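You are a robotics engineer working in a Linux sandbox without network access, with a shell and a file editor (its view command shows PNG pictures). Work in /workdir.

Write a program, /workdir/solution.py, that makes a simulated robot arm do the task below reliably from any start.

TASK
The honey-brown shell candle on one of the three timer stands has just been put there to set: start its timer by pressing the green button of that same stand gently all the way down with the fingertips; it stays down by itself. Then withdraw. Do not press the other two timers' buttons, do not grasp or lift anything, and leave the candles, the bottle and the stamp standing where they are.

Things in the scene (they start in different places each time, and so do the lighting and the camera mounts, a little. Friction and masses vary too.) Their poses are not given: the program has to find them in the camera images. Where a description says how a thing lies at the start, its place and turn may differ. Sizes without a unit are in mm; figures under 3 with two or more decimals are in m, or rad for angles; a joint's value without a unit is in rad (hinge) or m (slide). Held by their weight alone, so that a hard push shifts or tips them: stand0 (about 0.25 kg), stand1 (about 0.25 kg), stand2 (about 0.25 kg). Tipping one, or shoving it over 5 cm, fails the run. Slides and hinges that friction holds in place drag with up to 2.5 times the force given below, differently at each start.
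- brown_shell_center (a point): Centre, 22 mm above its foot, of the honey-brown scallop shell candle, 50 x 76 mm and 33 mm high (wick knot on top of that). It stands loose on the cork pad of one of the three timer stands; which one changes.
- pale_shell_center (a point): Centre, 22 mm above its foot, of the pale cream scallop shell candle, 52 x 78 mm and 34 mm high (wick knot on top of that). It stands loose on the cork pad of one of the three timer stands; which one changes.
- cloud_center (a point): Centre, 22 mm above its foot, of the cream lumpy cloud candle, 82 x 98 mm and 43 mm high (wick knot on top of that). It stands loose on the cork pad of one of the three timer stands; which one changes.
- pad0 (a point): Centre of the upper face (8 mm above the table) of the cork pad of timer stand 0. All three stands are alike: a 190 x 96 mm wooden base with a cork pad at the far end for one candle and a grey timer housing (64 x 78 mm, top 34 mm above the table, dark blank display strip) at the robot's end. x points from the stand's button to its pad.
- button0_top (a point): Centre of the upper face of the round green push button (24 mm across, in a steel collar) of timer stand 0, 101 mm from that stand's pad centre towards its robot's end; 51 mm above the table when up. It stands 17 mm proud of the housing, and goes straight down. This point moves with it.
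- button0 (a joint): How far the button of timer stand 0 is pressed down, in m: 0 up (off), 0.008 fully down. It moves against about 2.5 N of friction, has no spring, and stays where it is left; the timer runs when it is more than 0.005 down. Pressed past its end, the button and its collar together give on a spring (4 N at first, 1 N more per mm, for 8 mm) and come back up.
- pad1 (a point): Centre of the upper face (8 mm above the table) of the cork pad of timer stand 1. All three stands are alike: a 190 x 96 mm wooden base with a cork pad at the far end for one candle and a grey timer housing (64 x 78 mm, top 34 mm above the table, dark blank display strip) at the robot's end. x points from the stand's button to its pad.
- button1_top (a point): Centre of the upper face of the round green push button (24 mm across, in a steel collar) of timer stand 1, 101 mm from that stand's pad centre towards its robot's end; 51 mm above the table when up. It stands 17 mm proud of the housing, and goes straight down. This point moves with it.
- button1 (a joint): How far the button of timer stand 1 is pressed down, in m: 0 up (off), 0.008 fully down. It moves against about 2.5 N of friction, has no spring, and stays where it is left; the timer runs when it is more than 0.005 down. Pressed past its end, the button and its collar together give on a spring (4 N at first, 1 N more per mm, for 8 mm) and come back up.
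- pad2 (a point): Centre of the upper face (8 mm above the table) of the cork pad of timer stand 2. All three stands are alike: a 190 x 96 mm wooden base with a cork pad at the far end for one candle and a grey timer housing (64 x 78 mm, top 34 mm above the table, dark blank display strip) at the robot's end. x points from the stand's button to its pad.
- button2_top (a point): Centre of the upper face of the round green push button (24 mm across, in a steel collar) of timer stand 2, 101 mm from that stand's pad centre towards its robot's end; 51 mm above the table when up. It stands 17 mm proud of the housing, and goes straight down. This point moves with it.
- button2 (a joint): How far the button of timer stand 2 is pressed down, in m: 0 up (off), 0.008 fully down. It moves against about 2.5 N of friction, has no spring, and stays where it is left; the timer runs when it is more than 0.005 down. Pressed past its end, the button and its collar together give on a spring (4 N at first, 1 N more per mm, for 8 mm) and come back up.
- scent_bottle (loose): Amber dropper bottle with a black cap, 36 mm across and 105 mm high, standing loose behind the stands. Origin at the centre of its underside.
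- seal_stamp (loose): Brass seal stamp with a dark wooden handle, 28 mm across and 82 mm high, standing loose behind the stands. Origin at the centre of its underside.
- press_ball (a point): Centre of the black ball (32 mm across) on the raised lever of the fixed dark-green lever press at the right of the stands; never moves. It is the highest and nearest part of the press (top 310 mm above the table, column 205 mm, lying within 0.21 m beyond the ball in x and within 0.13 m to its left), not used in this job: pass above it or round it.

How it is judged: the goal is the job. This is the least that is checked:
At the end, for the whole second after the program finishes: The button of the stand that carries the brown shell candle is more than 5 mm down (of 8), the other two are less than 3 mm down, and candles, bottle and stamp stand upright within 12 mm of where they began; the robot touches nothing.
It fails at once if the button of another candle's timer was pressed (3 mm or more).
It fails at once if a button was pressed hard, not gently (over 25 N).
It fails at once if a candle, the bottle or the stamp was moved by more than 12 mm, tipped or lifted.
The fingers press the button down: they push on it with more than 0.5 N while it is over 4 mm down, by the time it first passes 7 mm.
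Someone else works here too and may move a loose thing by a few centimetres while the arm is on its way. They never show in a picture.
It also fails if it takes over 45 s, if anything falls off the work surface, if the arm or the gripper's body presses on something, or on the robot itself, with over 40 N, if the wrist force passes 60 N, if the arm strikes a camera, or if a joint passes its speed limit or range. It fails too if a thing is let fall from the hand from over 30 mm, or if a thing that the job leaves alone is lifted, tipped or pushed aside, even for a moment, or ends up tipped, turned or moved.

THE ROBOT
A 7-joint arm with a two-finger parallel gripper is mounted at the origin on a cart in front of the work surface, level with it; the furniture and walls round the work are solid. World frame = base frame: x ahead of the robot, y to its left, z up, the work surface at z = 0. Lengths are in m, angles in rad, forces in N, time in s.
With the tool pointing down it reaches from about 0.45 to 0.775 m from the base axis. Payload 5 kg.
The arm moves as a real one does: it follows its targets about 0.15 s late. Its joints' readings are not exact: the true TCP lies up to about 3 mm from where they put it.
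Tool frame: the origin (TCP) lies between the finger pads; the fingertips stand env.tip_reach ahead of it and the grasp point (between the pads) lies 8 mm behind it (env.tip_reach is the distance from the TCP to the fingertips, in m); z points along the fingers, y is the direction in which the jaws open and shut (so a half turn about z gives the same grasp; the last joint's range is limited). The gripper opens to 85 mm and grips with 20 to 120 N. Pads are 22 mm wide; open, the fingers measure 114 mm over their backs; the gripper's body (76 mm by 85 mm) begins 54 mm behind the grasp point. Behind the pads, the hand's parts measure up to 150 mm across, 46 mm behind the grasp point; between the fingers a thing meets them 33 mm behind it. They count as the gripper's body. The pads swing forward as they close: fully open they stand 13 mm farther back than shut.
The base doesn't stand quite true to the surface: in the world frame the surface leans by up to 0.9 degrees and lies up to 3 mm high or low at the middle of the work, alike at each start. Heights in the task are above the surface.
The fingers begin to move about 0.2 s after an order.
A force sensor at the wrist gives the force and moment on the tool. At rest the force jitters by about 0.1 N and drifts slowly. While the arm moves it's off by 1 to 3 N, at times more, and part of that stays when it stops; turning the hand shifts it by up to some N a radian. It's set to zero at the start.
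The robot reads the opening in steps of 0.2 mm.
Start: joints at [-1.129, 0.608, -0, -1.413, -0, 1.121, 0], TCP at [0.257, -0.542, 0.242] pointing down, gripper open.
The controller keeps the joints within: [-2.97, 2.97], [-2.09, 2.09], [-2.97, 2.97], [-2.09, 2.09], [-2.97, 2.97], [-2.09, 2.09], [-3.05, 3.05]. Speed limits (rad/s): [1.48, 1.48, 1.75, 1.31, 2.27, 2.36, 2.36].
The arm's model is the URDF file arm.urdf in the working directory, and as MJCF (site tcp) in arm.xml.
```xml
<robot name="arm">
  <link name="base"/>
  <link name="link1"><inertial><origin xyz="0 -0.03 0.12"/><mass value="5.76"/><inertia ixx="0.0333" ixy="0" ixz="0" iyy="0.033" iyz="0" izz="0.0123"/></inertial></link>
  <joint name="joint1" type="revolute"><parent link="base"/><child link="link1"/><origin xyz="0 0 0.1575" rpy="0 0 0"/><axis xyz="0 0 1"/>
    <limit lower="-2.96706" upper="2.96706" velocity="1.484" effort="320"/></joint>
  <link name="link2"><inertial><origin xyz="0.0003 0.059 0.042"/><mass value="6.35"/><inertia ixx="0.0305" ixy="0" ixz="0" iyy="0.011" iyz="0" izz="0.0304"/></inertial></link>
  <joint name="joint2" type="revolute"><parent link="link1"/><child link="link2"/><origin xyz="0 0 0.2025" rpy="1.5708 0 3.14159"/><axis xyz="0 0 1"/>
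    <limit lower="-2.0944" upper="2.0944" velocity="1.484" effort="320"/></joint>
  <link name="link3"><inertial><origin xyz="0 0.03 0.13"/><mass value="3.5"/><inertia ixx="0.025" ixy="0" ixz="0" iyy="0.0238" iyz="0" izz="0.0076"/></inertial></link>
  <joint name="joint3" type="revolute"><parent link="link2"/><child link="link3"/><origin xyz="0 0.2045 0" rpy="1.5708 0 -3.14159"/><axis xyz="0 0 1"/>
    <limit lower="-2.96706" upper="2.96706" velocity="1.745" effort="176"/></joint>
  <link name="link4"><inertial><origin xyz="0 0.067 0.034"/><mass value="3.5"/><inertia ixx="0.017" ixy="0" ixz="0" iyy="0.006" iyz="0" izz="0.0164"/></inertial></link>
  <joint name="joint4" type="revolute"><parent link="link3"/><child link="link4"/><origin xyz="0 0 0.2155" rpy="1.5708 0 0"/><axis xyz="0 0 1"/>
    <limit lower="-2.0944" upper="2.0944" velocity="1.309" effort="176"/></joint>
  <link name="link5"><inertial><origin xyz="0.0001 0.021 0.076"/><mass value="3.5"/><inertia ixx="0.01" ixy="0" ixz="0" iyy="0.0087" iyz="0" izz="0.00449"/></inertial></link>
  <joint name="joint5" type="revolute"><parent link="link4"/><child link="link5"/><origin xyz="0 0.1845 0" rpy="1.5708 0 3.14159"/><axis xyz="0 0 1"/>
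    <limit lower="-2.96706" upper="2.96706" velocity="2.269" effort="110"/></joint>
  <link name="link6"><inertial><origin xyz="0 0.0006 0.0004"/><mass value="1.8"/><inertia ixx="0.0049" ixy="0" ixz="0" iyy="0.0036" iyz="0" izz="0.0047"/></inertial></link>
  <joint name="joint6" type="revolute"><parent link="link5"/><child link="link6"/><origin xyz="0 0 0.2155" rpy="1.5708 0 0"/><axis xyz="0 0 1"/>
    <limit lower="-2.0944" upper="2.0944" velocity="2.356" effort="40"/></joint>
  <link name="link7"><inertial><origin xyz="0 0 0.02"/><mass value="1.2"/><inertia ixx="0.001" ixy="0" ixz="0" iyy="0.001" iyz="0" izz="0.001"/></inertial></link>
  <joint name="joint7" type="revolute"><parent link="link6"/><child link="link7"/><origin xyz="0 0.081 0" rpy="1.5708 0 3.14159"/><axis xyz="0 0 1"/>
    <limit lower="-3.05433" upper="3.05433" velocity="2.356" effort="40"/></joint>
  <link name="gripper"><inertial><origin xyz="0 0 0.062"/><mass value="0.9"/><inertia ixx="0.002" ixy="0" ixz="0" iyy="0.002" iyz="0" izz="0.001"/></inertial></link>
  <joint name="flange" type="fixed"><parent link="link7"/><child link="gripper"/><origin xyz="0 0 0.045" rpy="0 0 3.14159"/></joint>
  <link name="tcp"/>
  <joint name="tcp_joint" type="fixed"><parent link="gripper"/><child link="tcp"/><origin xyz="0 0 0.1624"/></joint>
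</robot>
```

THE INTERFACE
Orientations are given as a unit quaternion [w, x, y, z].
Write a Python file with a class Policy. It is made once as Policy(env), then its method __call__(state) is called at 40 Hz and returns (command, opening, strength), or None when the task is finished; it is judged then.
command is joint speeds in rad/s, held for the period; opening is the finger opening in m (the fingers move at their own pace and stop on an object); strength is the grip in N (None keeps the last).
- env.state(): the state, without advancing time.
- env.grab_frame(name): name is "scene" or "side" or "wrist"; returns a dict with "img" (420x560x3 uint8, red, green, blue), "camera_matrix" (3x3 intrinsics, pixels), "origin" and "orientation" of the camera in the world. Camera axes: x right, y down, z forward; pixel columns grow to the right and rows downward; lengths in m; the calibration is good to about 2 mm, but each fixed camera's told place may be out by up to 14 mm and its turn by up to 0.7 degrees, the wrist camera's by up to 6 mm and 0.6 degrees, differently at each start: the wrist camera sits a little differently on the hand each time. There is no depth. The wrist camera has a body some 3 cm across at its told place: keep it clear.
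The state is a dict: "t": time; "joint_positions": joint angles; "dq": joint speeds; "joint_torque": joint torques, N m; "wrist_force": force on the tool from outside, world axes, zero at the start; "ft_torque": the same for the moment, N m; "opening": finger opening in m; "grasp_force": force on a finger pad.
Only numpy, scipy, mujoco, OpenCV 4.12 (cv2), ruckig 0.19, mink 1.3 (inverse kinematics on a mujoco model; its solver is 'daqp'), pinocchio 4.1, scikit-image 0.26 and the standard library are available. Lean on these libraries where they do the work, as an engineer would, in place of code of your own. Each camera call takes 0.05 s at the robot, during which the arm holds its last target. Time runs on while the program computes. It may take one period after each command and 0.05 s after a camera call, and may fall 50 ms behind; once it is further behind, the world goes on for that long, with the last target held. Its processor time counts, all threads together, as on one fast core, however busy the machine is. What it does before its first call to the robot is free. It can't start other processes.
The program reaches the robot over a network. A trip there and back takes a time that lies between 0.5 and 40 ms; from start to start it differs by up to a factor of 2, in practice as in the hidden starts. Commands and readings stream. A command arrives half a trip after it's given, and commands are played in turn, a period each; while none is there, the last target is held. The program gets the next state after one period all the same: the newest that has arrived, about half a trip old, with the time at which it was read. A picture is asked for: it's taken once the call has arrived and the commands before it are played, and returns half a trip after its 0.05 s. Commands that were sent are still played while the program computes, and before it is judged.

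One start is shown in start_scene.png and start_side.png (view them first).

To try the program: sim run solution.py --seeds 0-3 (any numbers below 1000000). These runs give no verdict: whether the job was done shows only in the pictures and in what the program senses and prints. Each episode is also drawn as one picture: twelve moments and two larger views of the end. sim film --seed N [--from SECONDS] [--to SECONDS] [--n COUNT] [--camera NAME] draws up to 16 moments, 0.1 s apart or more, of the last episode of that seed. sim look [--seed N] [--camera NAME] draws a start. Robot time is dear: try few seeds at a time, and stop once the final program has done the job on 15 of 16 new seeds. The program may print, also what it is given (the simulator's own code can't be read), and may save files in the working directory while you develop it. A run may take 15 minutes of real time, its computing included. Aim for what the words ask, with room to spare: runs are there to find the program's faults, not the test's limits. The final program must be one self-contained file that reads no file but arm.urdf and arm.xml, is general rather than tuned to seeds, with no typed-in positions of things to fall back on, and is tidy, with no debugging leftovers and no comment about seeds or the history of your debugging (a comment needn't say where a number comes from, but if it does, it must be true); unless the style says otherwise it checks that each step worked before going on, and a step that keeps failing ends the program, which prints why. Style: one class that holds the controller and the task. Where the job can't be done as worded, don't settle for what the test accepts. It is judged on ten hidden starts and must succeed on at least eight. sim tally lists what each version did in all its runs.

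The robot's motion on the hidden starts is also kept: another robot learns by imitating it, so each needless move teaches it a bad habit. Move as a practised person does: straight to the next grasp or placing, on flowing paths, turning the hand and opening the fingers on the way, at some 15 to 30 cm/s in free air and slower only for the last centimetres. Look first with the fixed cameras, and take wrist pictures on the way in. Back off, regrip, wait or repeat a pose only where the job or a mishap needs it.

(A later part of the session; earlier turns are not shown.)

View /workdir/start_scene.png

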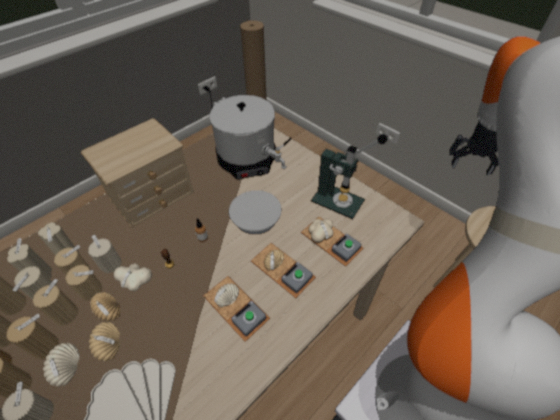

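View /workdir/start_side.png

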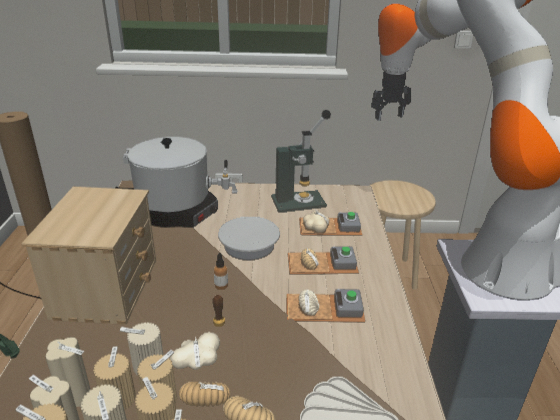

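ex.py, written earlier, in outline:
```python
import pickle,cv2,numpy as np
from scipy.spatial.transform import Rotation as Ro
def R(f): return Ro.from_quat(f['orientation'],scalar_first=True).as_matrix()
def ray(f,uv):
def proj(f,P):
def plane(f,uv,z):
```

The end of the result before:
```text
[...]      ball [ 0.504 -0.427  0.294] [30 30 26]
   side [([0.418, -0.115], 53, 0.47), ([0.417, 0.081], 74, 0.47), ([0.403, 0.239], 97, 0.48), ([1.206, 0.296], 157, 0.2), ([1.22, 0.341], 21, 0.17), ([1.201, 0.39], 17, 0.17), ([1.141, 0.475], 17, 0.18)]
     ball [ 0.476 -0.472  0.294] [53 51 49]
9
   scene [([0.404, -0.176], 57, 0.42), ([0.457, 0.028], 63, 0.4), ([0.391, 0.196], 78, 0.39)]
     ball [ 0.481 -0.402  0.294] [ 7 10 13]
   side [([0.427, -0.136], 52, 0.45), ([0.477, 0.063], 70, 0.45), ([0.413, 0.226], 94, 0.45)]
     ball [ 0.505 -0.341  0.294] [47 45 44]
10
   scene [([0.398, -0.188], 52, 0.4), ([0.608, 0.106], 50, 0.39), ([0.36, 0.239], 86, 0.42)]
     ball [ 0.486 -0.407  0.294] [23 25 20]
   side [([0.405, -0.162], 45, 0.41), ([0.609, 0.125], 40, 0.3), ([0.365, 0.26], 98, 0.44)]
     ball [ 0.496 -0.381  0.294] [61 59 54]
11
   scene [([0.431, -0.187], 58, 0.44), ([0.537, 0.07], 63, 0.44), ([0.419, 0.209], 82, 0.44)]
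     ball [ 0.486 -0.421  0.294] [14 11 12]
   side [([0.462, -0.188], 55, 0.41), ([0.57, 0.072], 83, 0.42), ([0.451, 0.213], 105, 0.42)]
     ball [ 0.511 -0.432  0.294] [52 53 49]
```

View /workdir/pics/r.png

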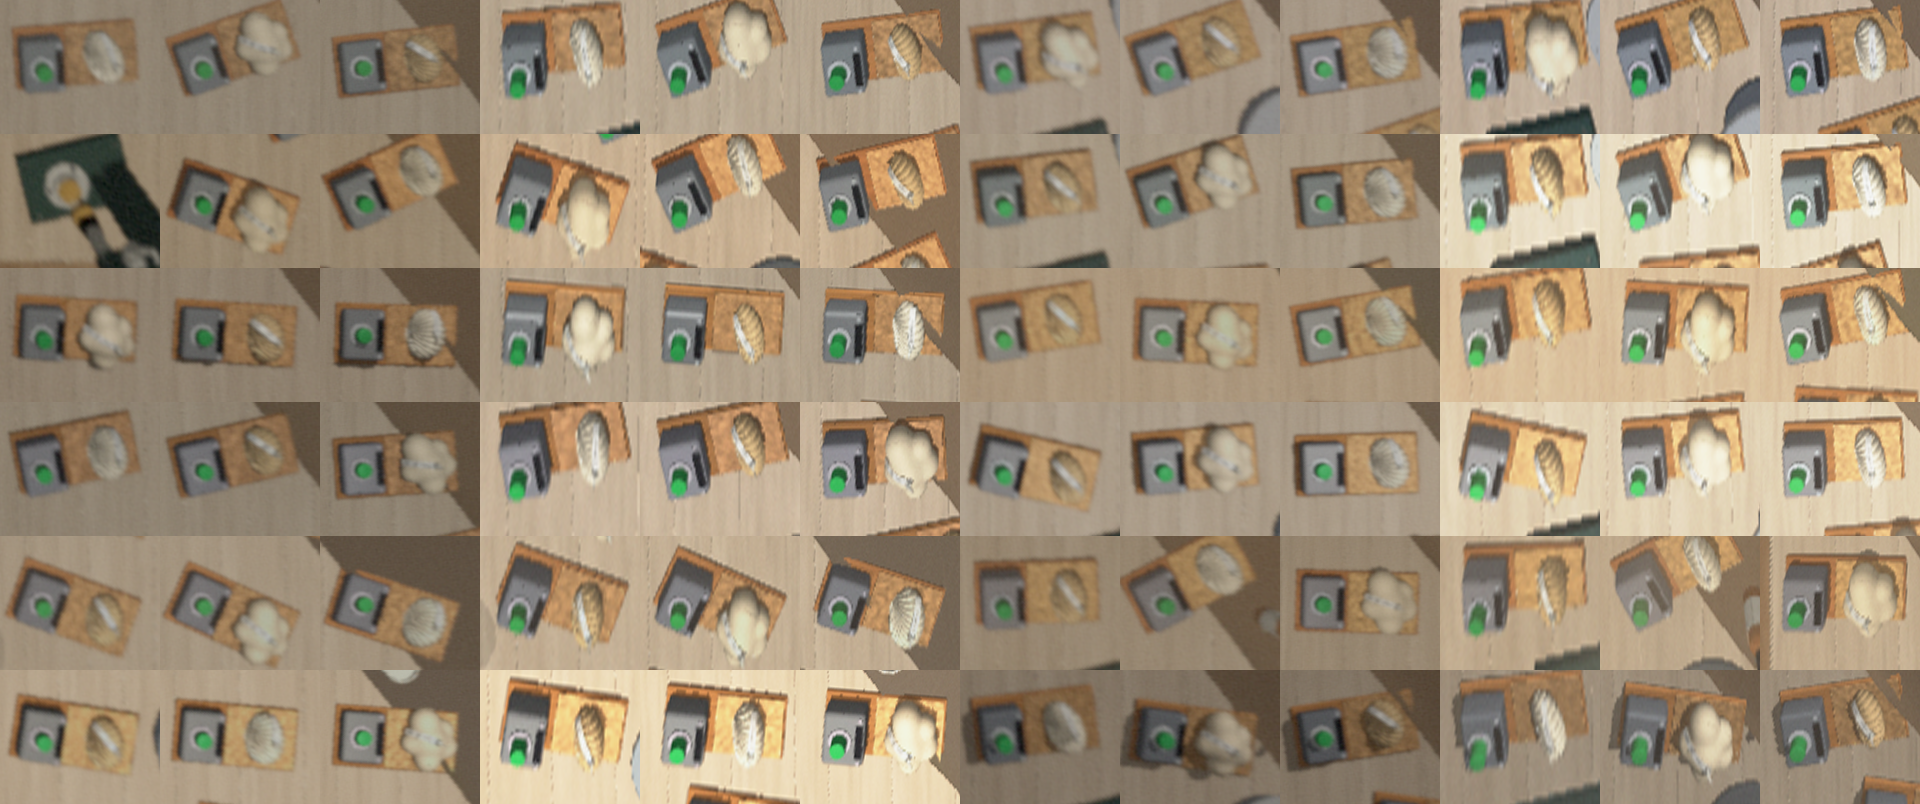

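```bash
cd /workdir; cat > ex2.py <<'E'
from ex import *
def samp(im,f,P):
    uv=proj(f,P).astype(np.float32); return cv2.remap(im,uv[...,0],uv[...,1],cv2.INTER_LINEAR,borderMode=cv2.BORDER_REPLICATE)
def grid(xs,ys,z): return np.array([(x,y,z) for x in xs for y in ys])
yaws=np.radians(np.arange(-70,71,2.))
Rz=Ro.from_euler('z',yaws[:,None]).as_matrix()
inn=grid(np.linspace(.04,.14,11),[-.042,.042],.007); out=grid(np.linspace(.04,.14,11),[-.058,.058],.003)
inn=np.vstack([inn,grid([.141],np.linspace(-.04,.04,7),.007)]);out=np.vstack([out,grid([.16],np.linspace(-.04,.04,7),.003)])
cand=grid(np.linspace(.087,.115,9),np.linspace(-.022,.022,13),.032)
tiles=[]
for i in range(12):
    d=pickle.load(open(f'data/s{i}.pkl','rb'));S={};B={};W={}
    for cam in('scene','side'):
        f=d[cam]; im=f['img'].astype(np.float32); W[cam]=(im[...,0]-im[...,2])/(im[...,0]+im[...,2]+10)
        B[cam]=sorted([plane(f,c,.046) for c,a,m in greens(f) if m>.25],key=lambda p:p[1])
        S[cam]=np.array([samp(W[cam],f,p+inn@Rz.transpose(0,2,1)).mean(1)-samp(W[cam],f,p+out@Rz.transpose(0,2,1)).mean(1) for p in B[cam]])
    k=(S['scene']+S['side']).argmax(1)
    print(i,np.degrees(yaws[S['scene'].argmax(1)]).round(),np.degrees(yaws[S['side'].argmax(1)]).round(),(S['scene']+S['side']).max(1).round(2),end=' ')
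    for cam in B:
        v=np.array([np.percentile(samp(W[cam],d[cam],(p+cand@Rz[j].T)[None]),60) for p,j in zip(B[cam],k)]);print(v.round(3),v.argmax(),round(np.diff(np.sort(v))[-1],3),end=' ')
    print()
    tiles.append(cv2.resize(d['wrist']['img'][220:420,60:460,::-1],None,fx=1,fy=1))
cv2.imwrite('pics/w.png',np.vstack([np.hstack(tiles[r*4:r*4+4]) for r in range(3)]))
E
python3 ex2.py
```

View /workdir/pics/w.png

```text
0 [18. 30. 10.] [ 70. -56.  70.] [0.04 0.03 0.08] [0.136 0.111 0.225] 2 0.09 [0.11  0.291 0.116] 1 0.175 
1 [-10.  36. -20.] [ 66. -68. -44.] [0.12 0.03 0.06] [0.148 0.154 0.231] 2 0.078 [0.    0.152 0.336] 2 0.185 
2 [10.  4.  2.] [ 70.  20. -32.] [0.09 0.09 0.08] [0.121 0.269 0.216] 1 0.053 [-0.007  0.119  0.112] 1 0.007 
3 [24. 24.  8.] [ 68. -52.  70.] [0.06 0.06 0.07] [0.277 0.261 0.189] 0 0.016 [-0.013  0.121  0.137] 2 0.016 
4 [ -8. -20. -18.] [68. 66.  4.] [0.07 0.08 0.07] [0.233 0.126 0.201] 0 0.033 [0.132 0.04  0.133] 2 0.001 
5 [ 4.  4. -2.] [ 22. -16.  64.] [0.08 0.07 0.09] [0.267 0.198 0.081] 0 0.069 [0.156 0.301 0.331] 2 0.029 
6 [24. 32. 16.] [ 70. -70. -24.] [0.02 0.07 0.06] [0.23  0.198 0.107] 0 0.032 [-0.042  0.277  0.004] 1 0.273 
7 [22. 30. 14.] [ 70. -40.  70.] [0.03 0.05 0.05] [0.214 0.118 0.114] 0 0.096 [0.084 0.256 0.03 ] 1 0.172 
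8 [22.  4. 16.] [70. 70. 70.] [0.05 0.1  0.08] [0.253 0.15  0.151] 0 0.102 [0.163 0.048 0.312] 2 0.15 
9 [ 2. 16.  8.] [ 22.  70. -24.] [0.08 0.05 0.08] [0.217 0.108 0.082] 0 0.109 [0.117 0.051 0.11 ] 0 0.007 
10 [18. 40.  2.] [-66.  -4.  66.] [0.05 0.01 0.09] [0.221 0.212 0.142] 0 0.009 [0.15  0.143 0.055] 0 0.006 
11 [22.  0. 18.] [70. 22. 30.] [0.04 0.06 0.09] [0.104 0.145 0.242] 2 0.097 [0.114 0.118 0.124] 2 0.006
```

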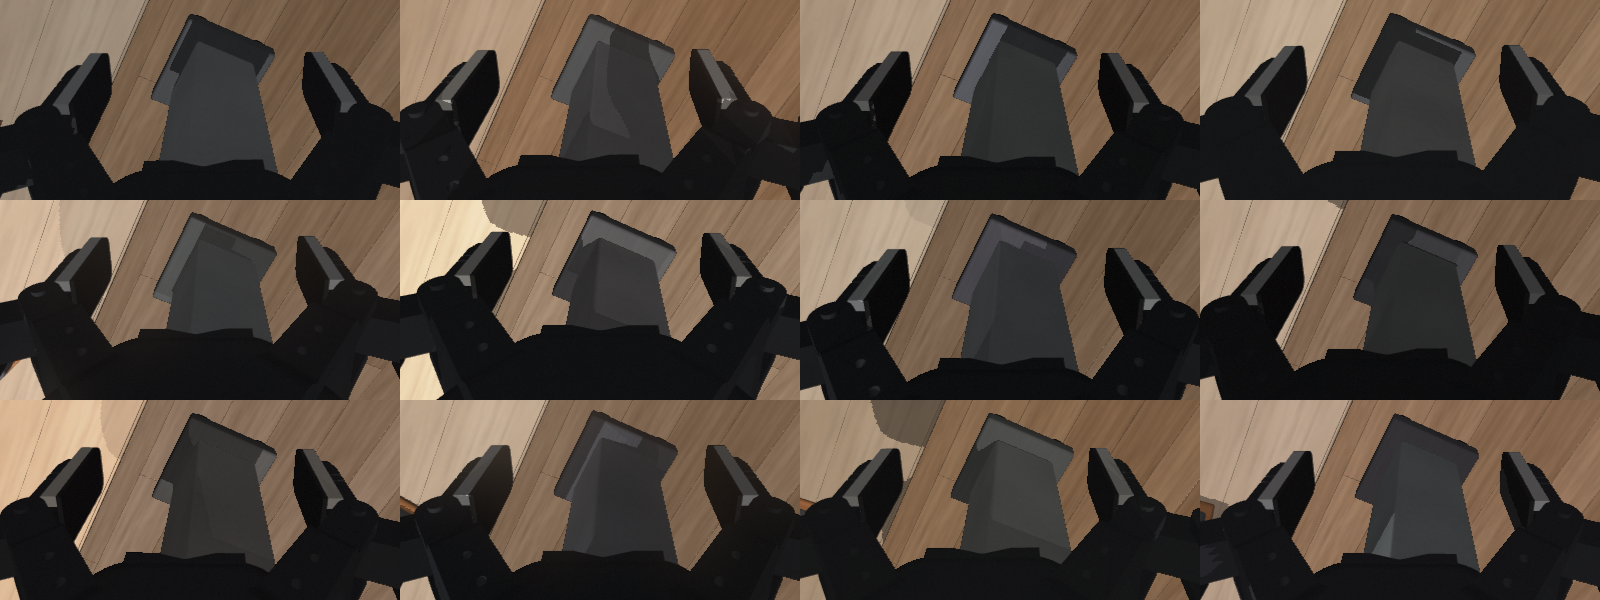

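```bash
cd /workdir; cat > ex3.py <<'E'
from ex import *
rows=[]
for i,j in ((5,1),(2,1),(7,2)):
    d=pickle.load(open(f'data/s{i}.pkl','rb'));row=[]
    for cam in('scene','side'):
      f=d[cam]
      p=sorted([plane(f,c,.046) for c,a,m in greens(f) if m>.25],key=lambda p:p[1])[j]
      for z in (.007,.034):
        X,Y=np.meshgrid(np.arange(-.06,.18,.0005),np.arange(.09,-.09,-.0005))
        uv=proj(f,np.stack([X+p[0],Y+p[1],0*X+z],-1)).astype(np.float32)
        t=cv2.remap(f['img'],uv[...,0],uv[...,1],cv2.INTER_CUBIC)[...,::-1].copy()
        for x in range(0,480,40):
            for y in range(20,360,40): cv2.circle(t,(x,y),3 if (x,y)==(120,180) else 1,(255,0,0),-1)
        row.append(t)
    rows.append(np.hstack(row))
cv2.imwrite('pics/r.png',np.vstack(rows))
E
python3 ex3.py
```

View /workdir/pics/r.png

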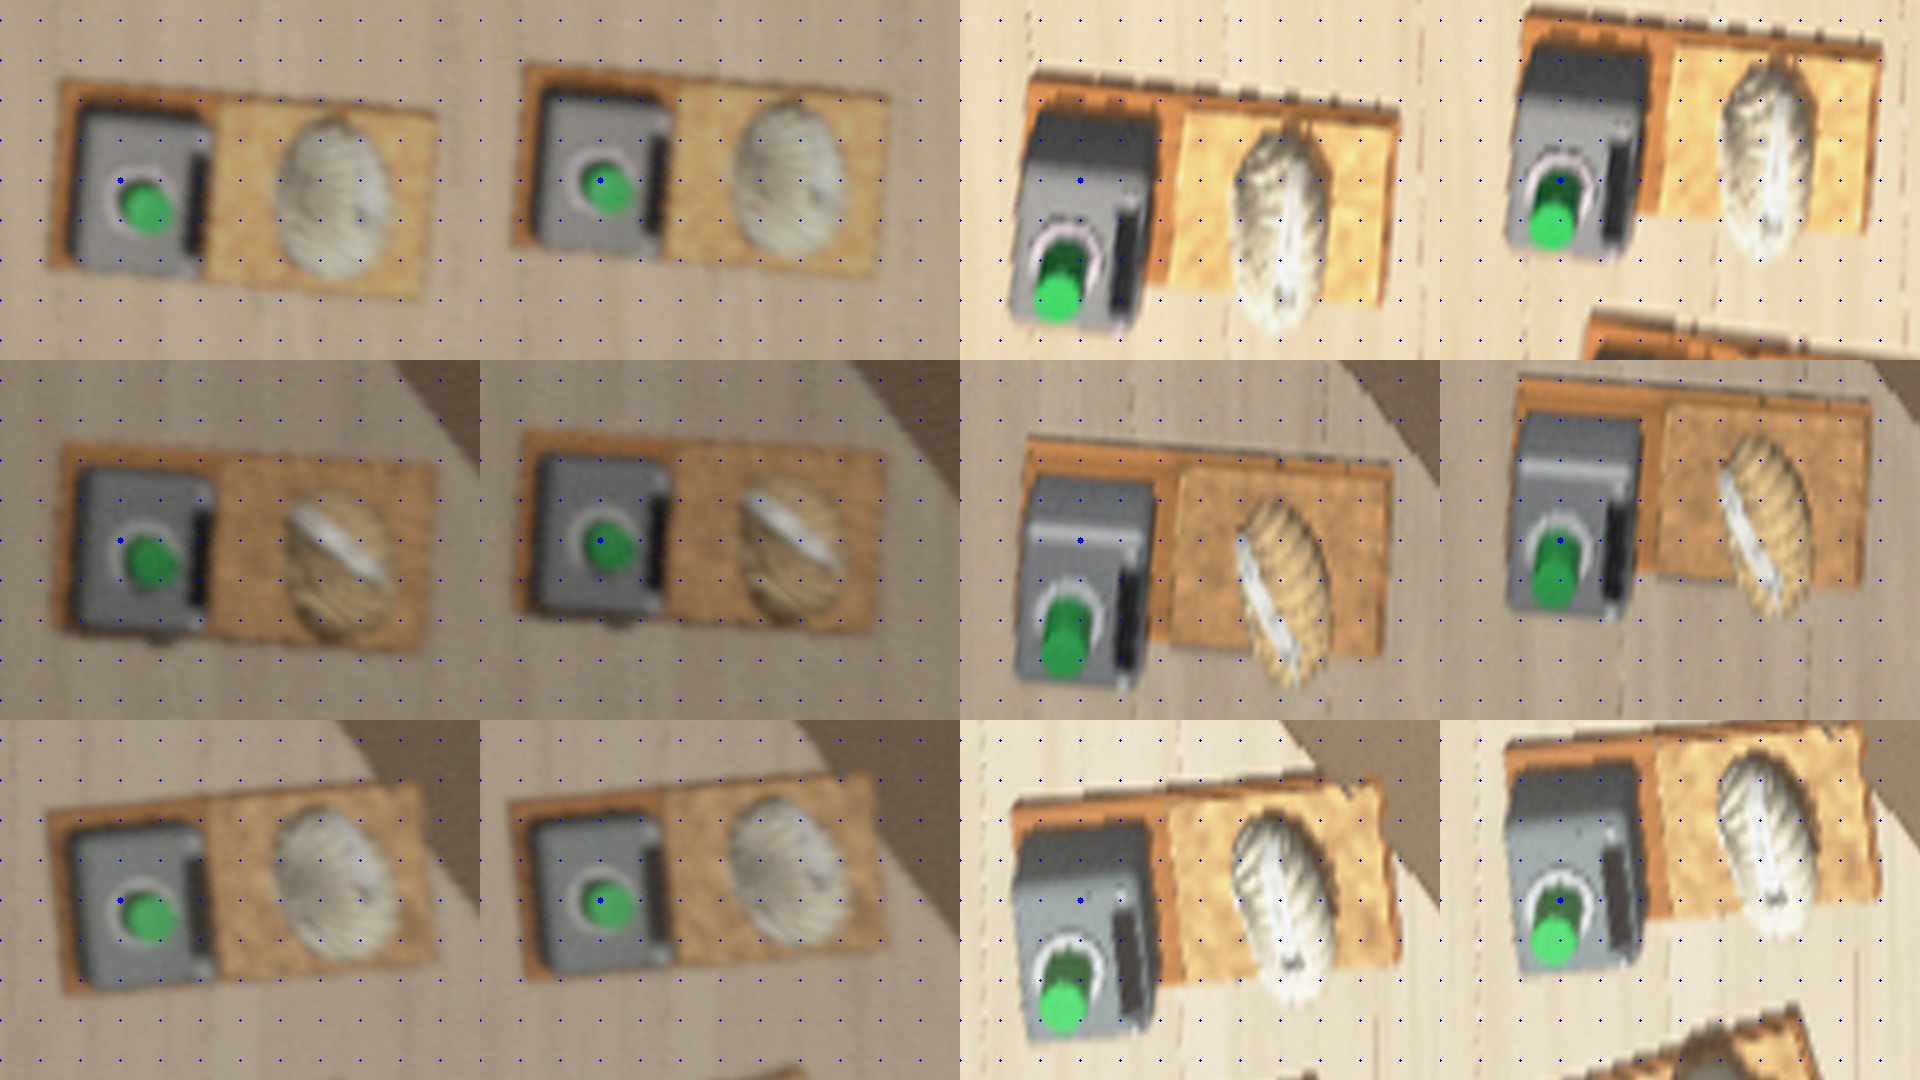

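```bash
cd /workdir; sed -i 's/plane(f,c,.046) for c,a,m in greens(f) if m>.25/plane(f,c,.044)*[1,1,0] for c,a,m in greens(f) if m>.25/; s/grid(\[.141\]/grid([.15]/; s/grid(\[.16\]/grid([.166]/;s/13),.032)/13),.028)/' ex2.py; python3 ex2.py
```

```text
0 [ 6. 22.  8.] [ 8. 22.  8.] [0.28 0.26 0.27] [0.083 0.101 0.2  ] 2 0.098 [0.081 0.107 0.219] 2 0.112 
1 [-18.  26.  14.] [-16.  26.  16.] [0.26 0.25 0.21] [0.138 0.124 0.243] 2 0.104 [0.13  0.116 0.251] 2 0.121 
2 [-2. -4.  0.] [-2. -2.  0.] [0.29 0.35 0.29] [0.108 0.212 0.094] 1 0.105 [0.1   0.219 0.077] 1 0.119 
3 [12. 14.  4.] [10. 12.  6.] [0.29 0.27 0.19] [0.085 0.204 0.103] 1 0.101 [0.089 0.221 0.103] 1 0.118 
4 [-18. -24. -18.] [-18. -22. -16.] [0.28 0.21 0.27] [0.196 0.076 0.09 ] 0 0.105 [0.216 0.099 0.097] 0 0.117 
5 [-8. -4. -6.] [-6. -4. -2.] [0.29 0.3  0.21] [0.205 0.086 0.087] 0 0.117 [0.221 0.088 0.062] 0 0.134 
6 [10. 20. 10.] [10. 18.  8.] [0.27 0.32 0.29] [0.069 0.184 0.08 ] 1 0.104 [0.074 0.21  0.07 ] 1 0.136 
7 [ 8. 20.  6.] [ 8. 22.  8.] [0.29 0.24 0.26] [0.193 0.094 0.086] 0 0.099 [0.191 0.047 0.053] 0 0.138 
8 [10. -2. 10.] [ 8.  2. 12.] [0.26 0.21 0.25] [0.213 0.096 0.108] 0 0.105 [0.236 0.109 0.118] 0 0.118 
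9 [-12.   6.   2.] [-10.   8.   4.] [0.3  0.25 0.33] [0.19  0.088 0.083] 0 0.103 [0.182 0.058 0.08 ] 0 0.102 
10 [ 4. 30. -2.] [ 2. 32.  0.] [0.25 0.15 0.23] [0.216 0.114 0.128] 0 0.088 [0.223 0.123 0.139] 0 0.084 
11 [ 8. -6. 10.] [ 8. -4.  8.] [0.28 0.21 0.26] [0.097 0.113 0.221] 2 0.108 [0.078 0.118 0.216] 2 0.098
```

```bash
cd /workdir; cat > solution.py <<'E'
"""Start the timer of the stand that carries the honey-brown shell candle.

The fixed cameras find the three buttons, the brown candle and the ball of the lever press.
The hand shuts while it sweeps round the press and down to the button, aiming with two wrist
pictures on the way. It presses by feel, checks the stroke, and rises clear.
"""
import cv2
import mink
import mujoco
import numpy as np
from ruckig import InputParameter, OutputParameter, Result, Ruckig
from scipy.interpolate import BPoly
from scipy.optimize import minimize
from scipy.spatial.transform import Rotation

DT = 0.025
UP = np.array([0.0, 0.0, 1.0])

# The things, in m and N.
BUTTON_TOP = 0.051
BUTTON_FOOT = 0.036         # where the green side leaves the collar
BUTTON_RADIUS = 0.012
BUTTON_TO_PAD = 0.101
SPRING_PRELOAD = 4.0
SPRING_RATE = 1000.0
BALL_HEIGHT = 0.294
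PAD_HALF_WIDTH = 0.011

# The motion. Heights are those of the fingertips.
JOINT_SPEED = 0.7 * np.array([1.48, 1.48, 1.75, 1.31, 2.27, 2.36, 2.36])
CRUISE_SPEED = 0.28
TOUCH_SPEED = 0.02
BALL_CLEARANCE = 0.165      # from the ball's centre to the tool's axis
NEAR_REACH = 0.435          # nearer the base than this, the hand leans to spare the elbow
TOUCH_HEIGHT = BUTTON_TOP + 0.015
MISS_HEIGHT = BUTTON_TOP - 0.011
CLEAR_HEIGHT = BUTTON_TOP + 0.12
LOOK_DISTANCES = (0.19, 0.065)  # path left to TOUCH_HEIGHT at each wrist picture
TOUCH_FORCE = 1.3
PRESS_FORCE = 8.0           # above the button's greatest friction, within the spring's travel
MIN_STROKE = 0.0065
GRIP = 20.0
TRIES = 3


class Policy:
    def __init__(self, env):
        self.env = env
        model = mujoco.MjModel.from_xml_path("arm.xml")
        self.sensed = mink.Configuration(model)
        self.ordered = mink.Configuration(model)
        self.tool_task = mink.FrameTask("tcp", "site", position_cost=1.0, orientation_cost=0.3)
        self.elbow_task = mink.PostureTask(model, cost=[0, 0, 0.05, 0, 0, 0, 0])
        self.elbow_task.set_target(np.zeros(7))
        speeds = {model.joint(i).name: JOINT_SPEED[i] for i in range(7)}
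        self.limits = [mink.ConfigurationLimit(model, min_distance_from_limits=0.02),
                       mink.VelocityLimit(model, speeds)]
        self.state = None
        self.tip = None         # where the fingertips have been ordered to
        self.button = None      # the button's axis at the table
        self.job = self.run()

    def __call__(self, state):
        self.state = state
        return next(self.job, None)

    # ---------------------------------------------------------------- the task

    def run(self):
        self.ordered.update(np.array(self.state["joint_positions"]))
        self.tip = self.sensed_tip()
        for _ in range(TRIES):
            frames = [self.grab("scene"), self.grab("side")]
            self.button, ball = self.find_brown_stand(frames), self.find_ball(frames)
            if self.button is not None and ball is not None:
                break
        else:
            print("Stopped: cannot make out the",
                  "brown candle's stand." if self.button is None else "lever press.")
            return

        path = self.plan_sweep(ball)
        first_touch = -np.inf
        for _ in range(TRIES):
            fault = "the wrist camera did not see the whole button"
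            if (yield from self.approach(path)):
                fault = "the fingers met no button"
                felt = yield from self.press()
                if felt is not None:
                    first_touch = max(first_touch, felt[0])
                    stroke = first_touch - felt[1]
                    fault = None if stroke > MIN_STROKE else f"the stroke was {stroke * 1e3:.1f} mm"
            yield from self.withdraw()
            if fault is None:
                print(f"Timer started: the button went down {stroke * 1e3:.1f} mm.")
                return
            print(f"Not pressed: {fault}.")
            path = self.path_through([self.tip, self.button + CLEAR_HEIGHT * UP,
                                      self.button + TOUCH_HEIGHT * UP])
        print(f"Stopped after {TRIES} tries: {fault}.")

    def approach(self, path):
        """Run along the path to just above the button, bending it to what the wrist camera sees.

        Returns whether the last picture showed the button.
        """
        length, point_at = path
        planned = self.button.copy()
        looks = list(LOOK_DISTANCES)
        # The axes are the distance along the path and the sideways correction in x and y.
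        otg, goal, now = self.profile(3)
        goal.min_velocity = [0.0, -CRUISE_SPEED, -CRUISE_SPEED]
        goal.target_position = [length, 0.0, 0.0]
        goal.target_velocity = [TOUCH_SPEED, 0.0, 0.0]
        while otg.update(goal, now) == Result.Working:
            along, dx, dy = now.new_position
            now.pass_to_input(goal)
            yield self.order(point_at(along) + [dx, dy, 0.0])
            if looks and length - along < looks[0]:
                looks.pop(0)
                seen = self.aim(self.grab("wrist"))
                if not seen and not looks:
                    return False
                goal.target_position = [length, *(self.button - planned)[:2]]
        return True

    def press(self):
        """Feel down until the button bears PRESS_FORCE.

        Returns the heights of its top at the first touch and at the end of its stroke,
        or None if nothing was there.
        """
        idle, touch = [], None
        for _ in range(int(4.0 / DT)):
            height, reading = self.sensed_tip()[2], self.state["wrist_force"][2]
            if len(idle) < 6:
                idle.append(reading)
            force = reading - np.median(idle)
            if force < TOUCH_FORCE:
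                touch = height
                if height < MISS_HEIGHT:
                    return None
            if force > PRESS_FORCE - 0.5:
                return touch, height + (force - SPRING_PRELOAD) / SPRING_RATE
            # The arm trails its orders, so these may lead it only by the spring travel still wanted.
            room = (PRESS_FORCE + 0.5 - force) / SPRING_RATE - (height - self.tip[2])
            yield self.order(self.tip - np.clip(room, 0.1 * TOUCH_SPEED * DT, TOUCH_SPEED * DT) * UP)
        return None

    def withdraw(self):
        start = self.tip.copy()
        otg, goal, now = self.profile(1)
        goal.target_position = [CLEAR_HEIGHT - start[2]]
        while otg.update(goal, now) == Result.Working:
            now.pass_to_input(goal)
            yield self.order(start + now.new_position[0] * UP)

    # ---------------------------------------------------------------- the arm

    def order(self, tip):
        """The command that takes the shut fingertips to a point, the hand turning with the base."""
        self.tip = tip
        lean = max(0.0, NEAR_REACH - np.hypot(*tip[:2])) / 0.3
        turn = Rotation.from_euler("ZYZ", [np.arctan2(tip[1], tip[0]), np.pi + lean, np.pi])
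        tcp = tip - self.env.tip_reach * turn.apply(UP)
        self.tool_task.set_target(mink.SE3(np.r_[turn.as_quat(scalar_first=True), tcp]))
        speed = mink.solve_ik(self.ordered, [self.tool_task, self.elbow_task], DT, "daqp",
                              damping=1e-6, limits=self.limits)
        self.ordered.integrate_inplace(speed, DT)
        return speed, 0.0, GRIP

    def sensed_tip(self):
        self.sensed.update(np.array(self.state["joint_positions"]))
        return self.sensed.get_transform_frame_to_world("tcp", "site").apply(self.env.tip_reach * UP)

    @staticmethod
    def profile(axes):
        """A jerk-limited profile generator, at rest at zero."""
        goal = InputParameter(axes)
        goal.max_velocity = [CRUISE_SPEED] * axes
        goal.max_acceleration = [0.6] * axes
        goal.max_jerk = [3.0] * axes
        return Ruckig(axes, DT), goal, OutputParameter(axes)

    @staticmethod
    def bezier(controls, count):
        return BPoly(np.array(controls)[:, None], [0, 1])(np.linspace(0, 1, count))

    def path_through(self, controls):
        """A Bezier curve as its length and a map from distance to point."""
        points = self.bezier(controls, 400)
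        along = np.r_[0.0, np.cumsum(np.linalg.norm(np.diff(points, axis=0), axis=1))]
        return along[-1], lambda s: np.array([np.interp(s, along, axis) for axis in points.T])

    def plan_sweep(self, ball):
        """A short, even curve that passes between the base and the press and ends straight down."""
        start, above = self.tip, self.button + (CLEAR_HEIGHT + 0.03) * UP

        def controls(xy):
            return np.array([start, [*xy[:2], start[2]], [*xy[2:], start[2]],
                             above, self.button + TOUCH_HEIGHT * UP])

        def margins(xy):
            plan = self.bezier(controls(xy), 40)[1:-1, :2]
            nearest = min(NEAR_REACH, np.hypot(*above[:2])) - 0.005
            return np.r_[np.linalg.norm(plan - ball[:2], axis=1) - BALL_CLEARANCE,
                         np.linalg.norm(plan, axis=1) - nearest]

        guess = np.linspace(start, above, 4)[1:3, :2]
        guess *= NEAR_REACH / np.linalg.norm(guess, axis=1, keepdims=True)
        best = minimize(lambda xy: np.sum(np.diff(controls(xy), axis=0) ** 2), guess.ravel(),
                        method="SLSQP", constraints={"type": "ineq", "fun": margins})
        return self.path_through(controls(best.x))

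    # ---------------------------------------------------------------- the cameras

    def grab(self, name):
        frame = self.env.grab_frame(name)
        return {"img": frame["img"].astype(np.float32), "K": np.array(frame["camera_matrix"]),
                "origin": np.array(frame["origin"]),
                "R": Rotation.from_quat(frame["orientation"], scalar_first=True).as_matrix()}

    @staticmethod
    def project(frame, points):
        seen = (points - frame["origin"]) @ frame["R"] @ frame["K"].T
        return (seen[..., :2] / seen[..., 2:]).astype(np.float32)

    @staticmethod
    def ray(frame, pixel):
        direction = frame["R"] @ np.linalg.solve(frame["K"], [*pixel, 1.0])
        return direction / np.linalg.norm(direction)

    def sample(self, frame, image, points):
        """The image's values at rows of world points."""
        return cv2.remap(image, self.project(frame, points), None, cv2.INTER_LINEAR,
                         borderMode=cv2.BORDER_REPLICATE)

    def green_buttons(self, frame):
        """Each bright green patch as its axis at the table and its share of a whole button's area."""
        red, green, blue = cv2.split(cv2.GaussianBlur(frame["img"], (0, 0), 0.7))
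        greenness = (green - np.maximum(red, blue)) / (green + 10)
        _, labels, stats, centres = cv2.connectedComponentsWithStats(np.uint8(greenness > 0.17))
        rim = BUTTON_RADIUS * np.array([[np.cos(a), np.sin(a), 0] for a in np.arange(32) * np.pi / 16])
        outline = np.vstack([rim + BUTTON_FOOT * UP, rim + BUTTON_TOP * UP])
        found = []
        for label in np.flatnonzero(stats[1:, cv2.CC_STAT_AREA] > 15) + 1:
            ray = self.ray(frame, centres[label])
            if ray[2] > -0.2 or greenness[labels == label].max() < 0.25:
                continue
            reach = ((BUTTON_FOOT + BUTTON_TOP) / 2 - frame["origin"][2]) / ray[2]
            axis = (frame["origin"] + reach * ray) * [1, 1, 0]
            whole = cv2.contourArea(cv2.convexHull(self.project(frame, axis + outline)))
            found.append((axis, stats[label, cv2.CC_STAT_AREA] / whole))
        return found

    def candle_warmth(self, frame, warmth, button):
        """How brown the candle on a button's stand is.

        The stand's heading is the one at which its orange rim stands out most from the table.
        """
        def rim(inset, z):
            sides = [(x, side * (0.048 - inset), z) for x in np.linspace(0.04, 0.14, 11) for side in (-1, 1)]
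            return np.array(sides + [(0.157 - inset, y, z) for y in np.linspace(-0.04, 0.04, 7)])

        turns = Rotation.from_euler("z", np.arange(-70, 71, 2)[:, None], degrees=True).as_matrix()
        turns = turns.transpose(0, 2, 1)
        contrast = (self.sample(frame, warmth, button + rim(0.006, 0.007) @ turns)
                    - self.sample(frame, warmth, button + rim(-0.010, 0.003) @ turns)).mean(axis=1)
        wax = np.array([[(BUTTON_TO_PAD + x, y, 0.028) for x in np.linspace(-0.014, 0.014, 9)
                         for y in np.linspace(-0.022, 0.022, 13)]])
        return np.percentile(self.sample(frame, warmth, button + wax @ turns[contrast.argmax()]), 60)

    def find_brown_stand(self, frames):
        """The button of the stand whose candle is clearly the brownest, or None."""
        places, scores = [], []
        for frame in frames:
            buttons = [axis for axis, share in self.green_buttons(frame)
                       if 0.35 < share < 2.0 and np.hypot(*axis[:2]) < 0.85]
            if len(buttons) == 3:
                buttons.sort(key=lambda axis: axis[1])
                red, _, blue = cv2.split(frame["img"])
                warmth = (red - blue) / (red + blue + 10)
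                places.append(buttons)
                scores.append([self.candle_warmth(frame, warmth, axis) for axis in buttons])
        if not places:
            return None
        score = np.mean(scores, axis=0)
        _, second, first = np.argsort(score)
        return np.mean(places, axis=0)[first] if score[first] - score[second] > 0.035 else None

    def dark_spots(self, frame):
        """Rays to the most distinct dark spots of about the ball's size, with their contrast."""
        shade = np.log(cv2.GaussianBlur(frame["img"].mean(axis=2), (0, 0), 1.2) + 10)
        ring = cv2.circle(np.zeros((19, 19), np.uint8), (9, 9), 9, 1)
        core = cv2.circle(np.zeros((5, 5), np.uint8), (2, 2), 2, 1, -1)
        contrast = cv2.erode(shade, ring) - cv2.dilate(shade, core)
        rows, cols = np.nonzero((contrast > 0.1) & (contrast == cv2.dilate(contrast, np.ones((9, 9)))))
        best = np.argsort(-contrast[rows, cols])[:12]
        return [(self.ray(frame, (cols[i], rows[i])), contrast[rows[i], cols[i]]) for i in best]

    def find_ball(self, frames):
        """The press's ball: a dark spot that both cameras place at its height, or None."""
        first, second = (frame["origin"] for frame in frames)
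        spots = [self.dark_spots(frame) for frame in frames]
        ball, best = None, 0.0
        for ray_a, contrast_a in spots[0]:
            for ray_b, contrast_b in spots[1]:
                a, b = np.linalg.lstsq(np.c_[ray_a, -ray_b], second - first, rcond=None)[0]
                on_a, on_b = first + a * ray_a, second + b * ray_b
                point = (on_a + on_b) / 2
                if (np.linalg.norm(on_a - on_b) < 0.06 and abs(point[2] - BALL_HEIGHT) < 0.045
                        and np.hypot(*point[:2]) < 0.9 and np.linalg.norm(point - self.tip) > 0.15
                        and contrast_a * contrast_b > best):
                    ball, best = point, contrast_a * contrast_b
        return ball

    def aim(self, frame):
        """Update the button's place from a wrist picture; returns whether it showed it whole."""
        near = [(axis, share) for axis, share in self.green_buttons(frame)
                if np.linalg.norm(axis - self.button) < 0.075 and share > 0.2]
        if not near:
            return False
        self.button, share = min(near, key=lambda seen: np.linalg.norm(seen[0] - self.button))
        return share > 0.75
E
cat > off.py <<'E'
import pickle,numpy as np,time,glob,sys
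from solution import *
class Env:
    tip_reach=.011
    def __init__(s,d): s.d=d
    def grab_frame(s,n): return s.d[n]
for fn in sorted(glob.glob('data/s*.pkl')):
    d=pickle.load(open(fn,'rb'));p=Policy(Env(d));p.state=d['state'];p.tip=p.sensed_tip()
    t=time.time();fr=[p.grab('scene'),p.grab('side')]
    p.button=p.find_brown_stand(fr);b=p.find_ball(fr);L,f=p.plan_sweep(b);t=time.time()-t
    P=np.array([f(s) for s in np.linspace(0,L,100)])
    print(fn,p.button.round(3),b.round(3),round(L,2),np.linalg.norm(P[:,:2]-b[:2],axis=1).min().round(3),np.hypot(*P[:,:2].T).min().round(3),round(t,3),[np.round([c for _,c in p.dark_spots(x)][:3],2).tolist() for x in fr],[np.round([c for _,c in p.green_buttons(x)],2).tolist() for x in fr])
p.ordered.update(np.array(p.state['joint_positions']));print(p.order(p.tip)[0].round(4), (f(L-.19)-p.button).round(3),(f(L-.065)-p.button).round(3))
T=p.sensed.get_transform_frame_to_world('tcp','site').as_matrix();w=p.grab('wrist');print((w['origin']-T[:3,3])@T[:3,:3],(T[:3,:3].T@w['R']).round(4))
E
python3 off.py
```

```text
data/s0.pkl [0.399 0.283 0.   ] [ 0.489 -0.446  0.269] 0.92 0.165 0.43 0.129 [[1.090000033378601, 0.9200000166893005, 0.4300000071525574], [1.1399999856948853, 1.1399999856948853, 0.5299999713897705]] [[0.77, 0.82, 0.81], [0.8, 0.82, 0.85]]
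data/s1.pkl [0.542 0.272 0.   ] [ 0.487 -0.391  0.305] 0.92 0.164 0.43 0.093 [[1.3799999952316284, 0.9599999785423279, 0.6299999952316284], [1.2100000381469727, 1.159999966621399, 0.5099999904632568]] [[0.93, 0.89, 0.9], [0.91, 0.94, 0.95]]
data/s10.pkl [ 0.401 -0.178  0.   ] [ 0.493 -0.423  0.282] 0.48 0.176 0.439 0.1 [[0.9700000286102295, 0.8600000143051147, 0.4099999964237213], [0.6800000071525574, 0.6800000071525574, 0.27000001072883606]] [[0.74, 0.69, 0.85], [0.75, 0.4, 0.84]]
data/s11.pkl [0.435 0.21  0.   ] [ 0.504 -0.449  0.28 ] 0.85 0.181 0.43 0.09 [[1.4700000286102295, 0.9599999785423279, 0.5299999713897705], [0.8399999737739563, 0.6899999976158142, 0.5400000214576721]] [[0.88, 0.9, 0.91], [0.85, 0.94, 0.95]]
data/s2.pkl [0.484 0.118 0.   ] [ 0.499 -0.424  0.267] 0.76 0.181 0.43 0.084 [[1.5499999523162842, 1.059999942779541, 0.6200000047683716], [1.4500000476837158, 1.2899999618530273, 0.5400000214576721]] [[0.86, 0.86, 0.86], [0.83, 0.83, 0.86]]
data/s3.pkl [0.518 0.095 0.   ] [ 0.485 -0.393  0.313] 0.76 0.165 0.433 0.103 [[1.2300000190734863, 1.1799999475479126, 0.7900000214576721], [1.100000023841858, 1.0299999713897705, 0.6600000262260437]] [[0.77, 0.81, 0.79], [0.9, 0.86, 0.91]]
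data/s4.pkl [ 0.42  -0.115  0.   ] [ 0.496 -0.436  0.277] 0.54 0.186 0.434 0.077 [[1.0399999618530273, 0.9700000286102295, 0.41999998688697815], [0.75, 0.7200000286102295, 0.3400000035762787]] [[0.8, 0.81, 0.82], [0.79, 0.8, 0.8]]
data/s5.pkl [ 0.469 -0.082  0.   ] [ 0.495 -0.411  0.297] 0.58 0.165 0.458 0.079 [[1.2799999713897705, 1.1399999856948853, 0.6100000143051147], [1.0499999523162842, 1.0199999809265137, 0.3199999928474426]] [[0.88, 0.84, 0.84], [0.85, 0.84, 0.88]]
data/s6.pkl [0.526 0.023 0.   ] [ 0.489 -0.388  0.308] 0.7 0.165 0.444 0.078 [[0.9800000190734863, 0.9100000262260437, 0.550000011920929], [1.2200000286102295, 1.2200000286102295, 0.6700000166893005]] [[0.72, 0.76, 0.75], [0.79, 0.84, 0.83]]
data/s7.pkl [ 0.462 -0.191  0.   ] [ 0.489 -0.426  0.282] 0.49 0.165 0.479 0.08 [[0.8700000047683716, 0.6000000238418579, 0.38999998569488525], [1.0199999809265137, 0.6600000262260437, 0.47999998927116394]] [[0.77, 0.86, 0.87], [0.78, 0.8, 0.84]]
data/s8.pkl [ 0.429 -0.11   0.   ] [ 0.486 -0.391  0.322] 0.54 0.165 0.436 0.081 [[0.8100000023841858, 0.7799999713897705, 0.4399999976158142], [0.7799999713897705, 0.7200000286102295, 0.38999998569488525]] [[0.74, 0.73, 0.77], [0.8, 0.83, 0.87]]
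data/s9.pkl [ 0.415 -0.159  0.   ] [ 0.498 -0.441  0.26 ] 0.5 0.184 0.445 0.083 [[1.1399999856948853, 1.059999942779541, 0.5799999833106995], [0.7900000214576721, 0.6299999952316284, 0.38999998569488525]] [[0.79, 0.81, 0.81], [0.76, 0.81, 0.79]]
[ 0.0001 -0.0002 -0.0001 -0.0003 -0.     -0.0004  0.0002] [-0.042 -0.102  0.203] [-0.005 -0.013  0.129]
[ 0.07455525  0.00567057 -0.13108734] [[-3.000e-04 -9.551e-01 -2.963e-01]
 [ 1.000e+00 -7.000e-04  1.400e-03]
 [-1.600e-03 -2.963e-01  9.551e-01]]
```

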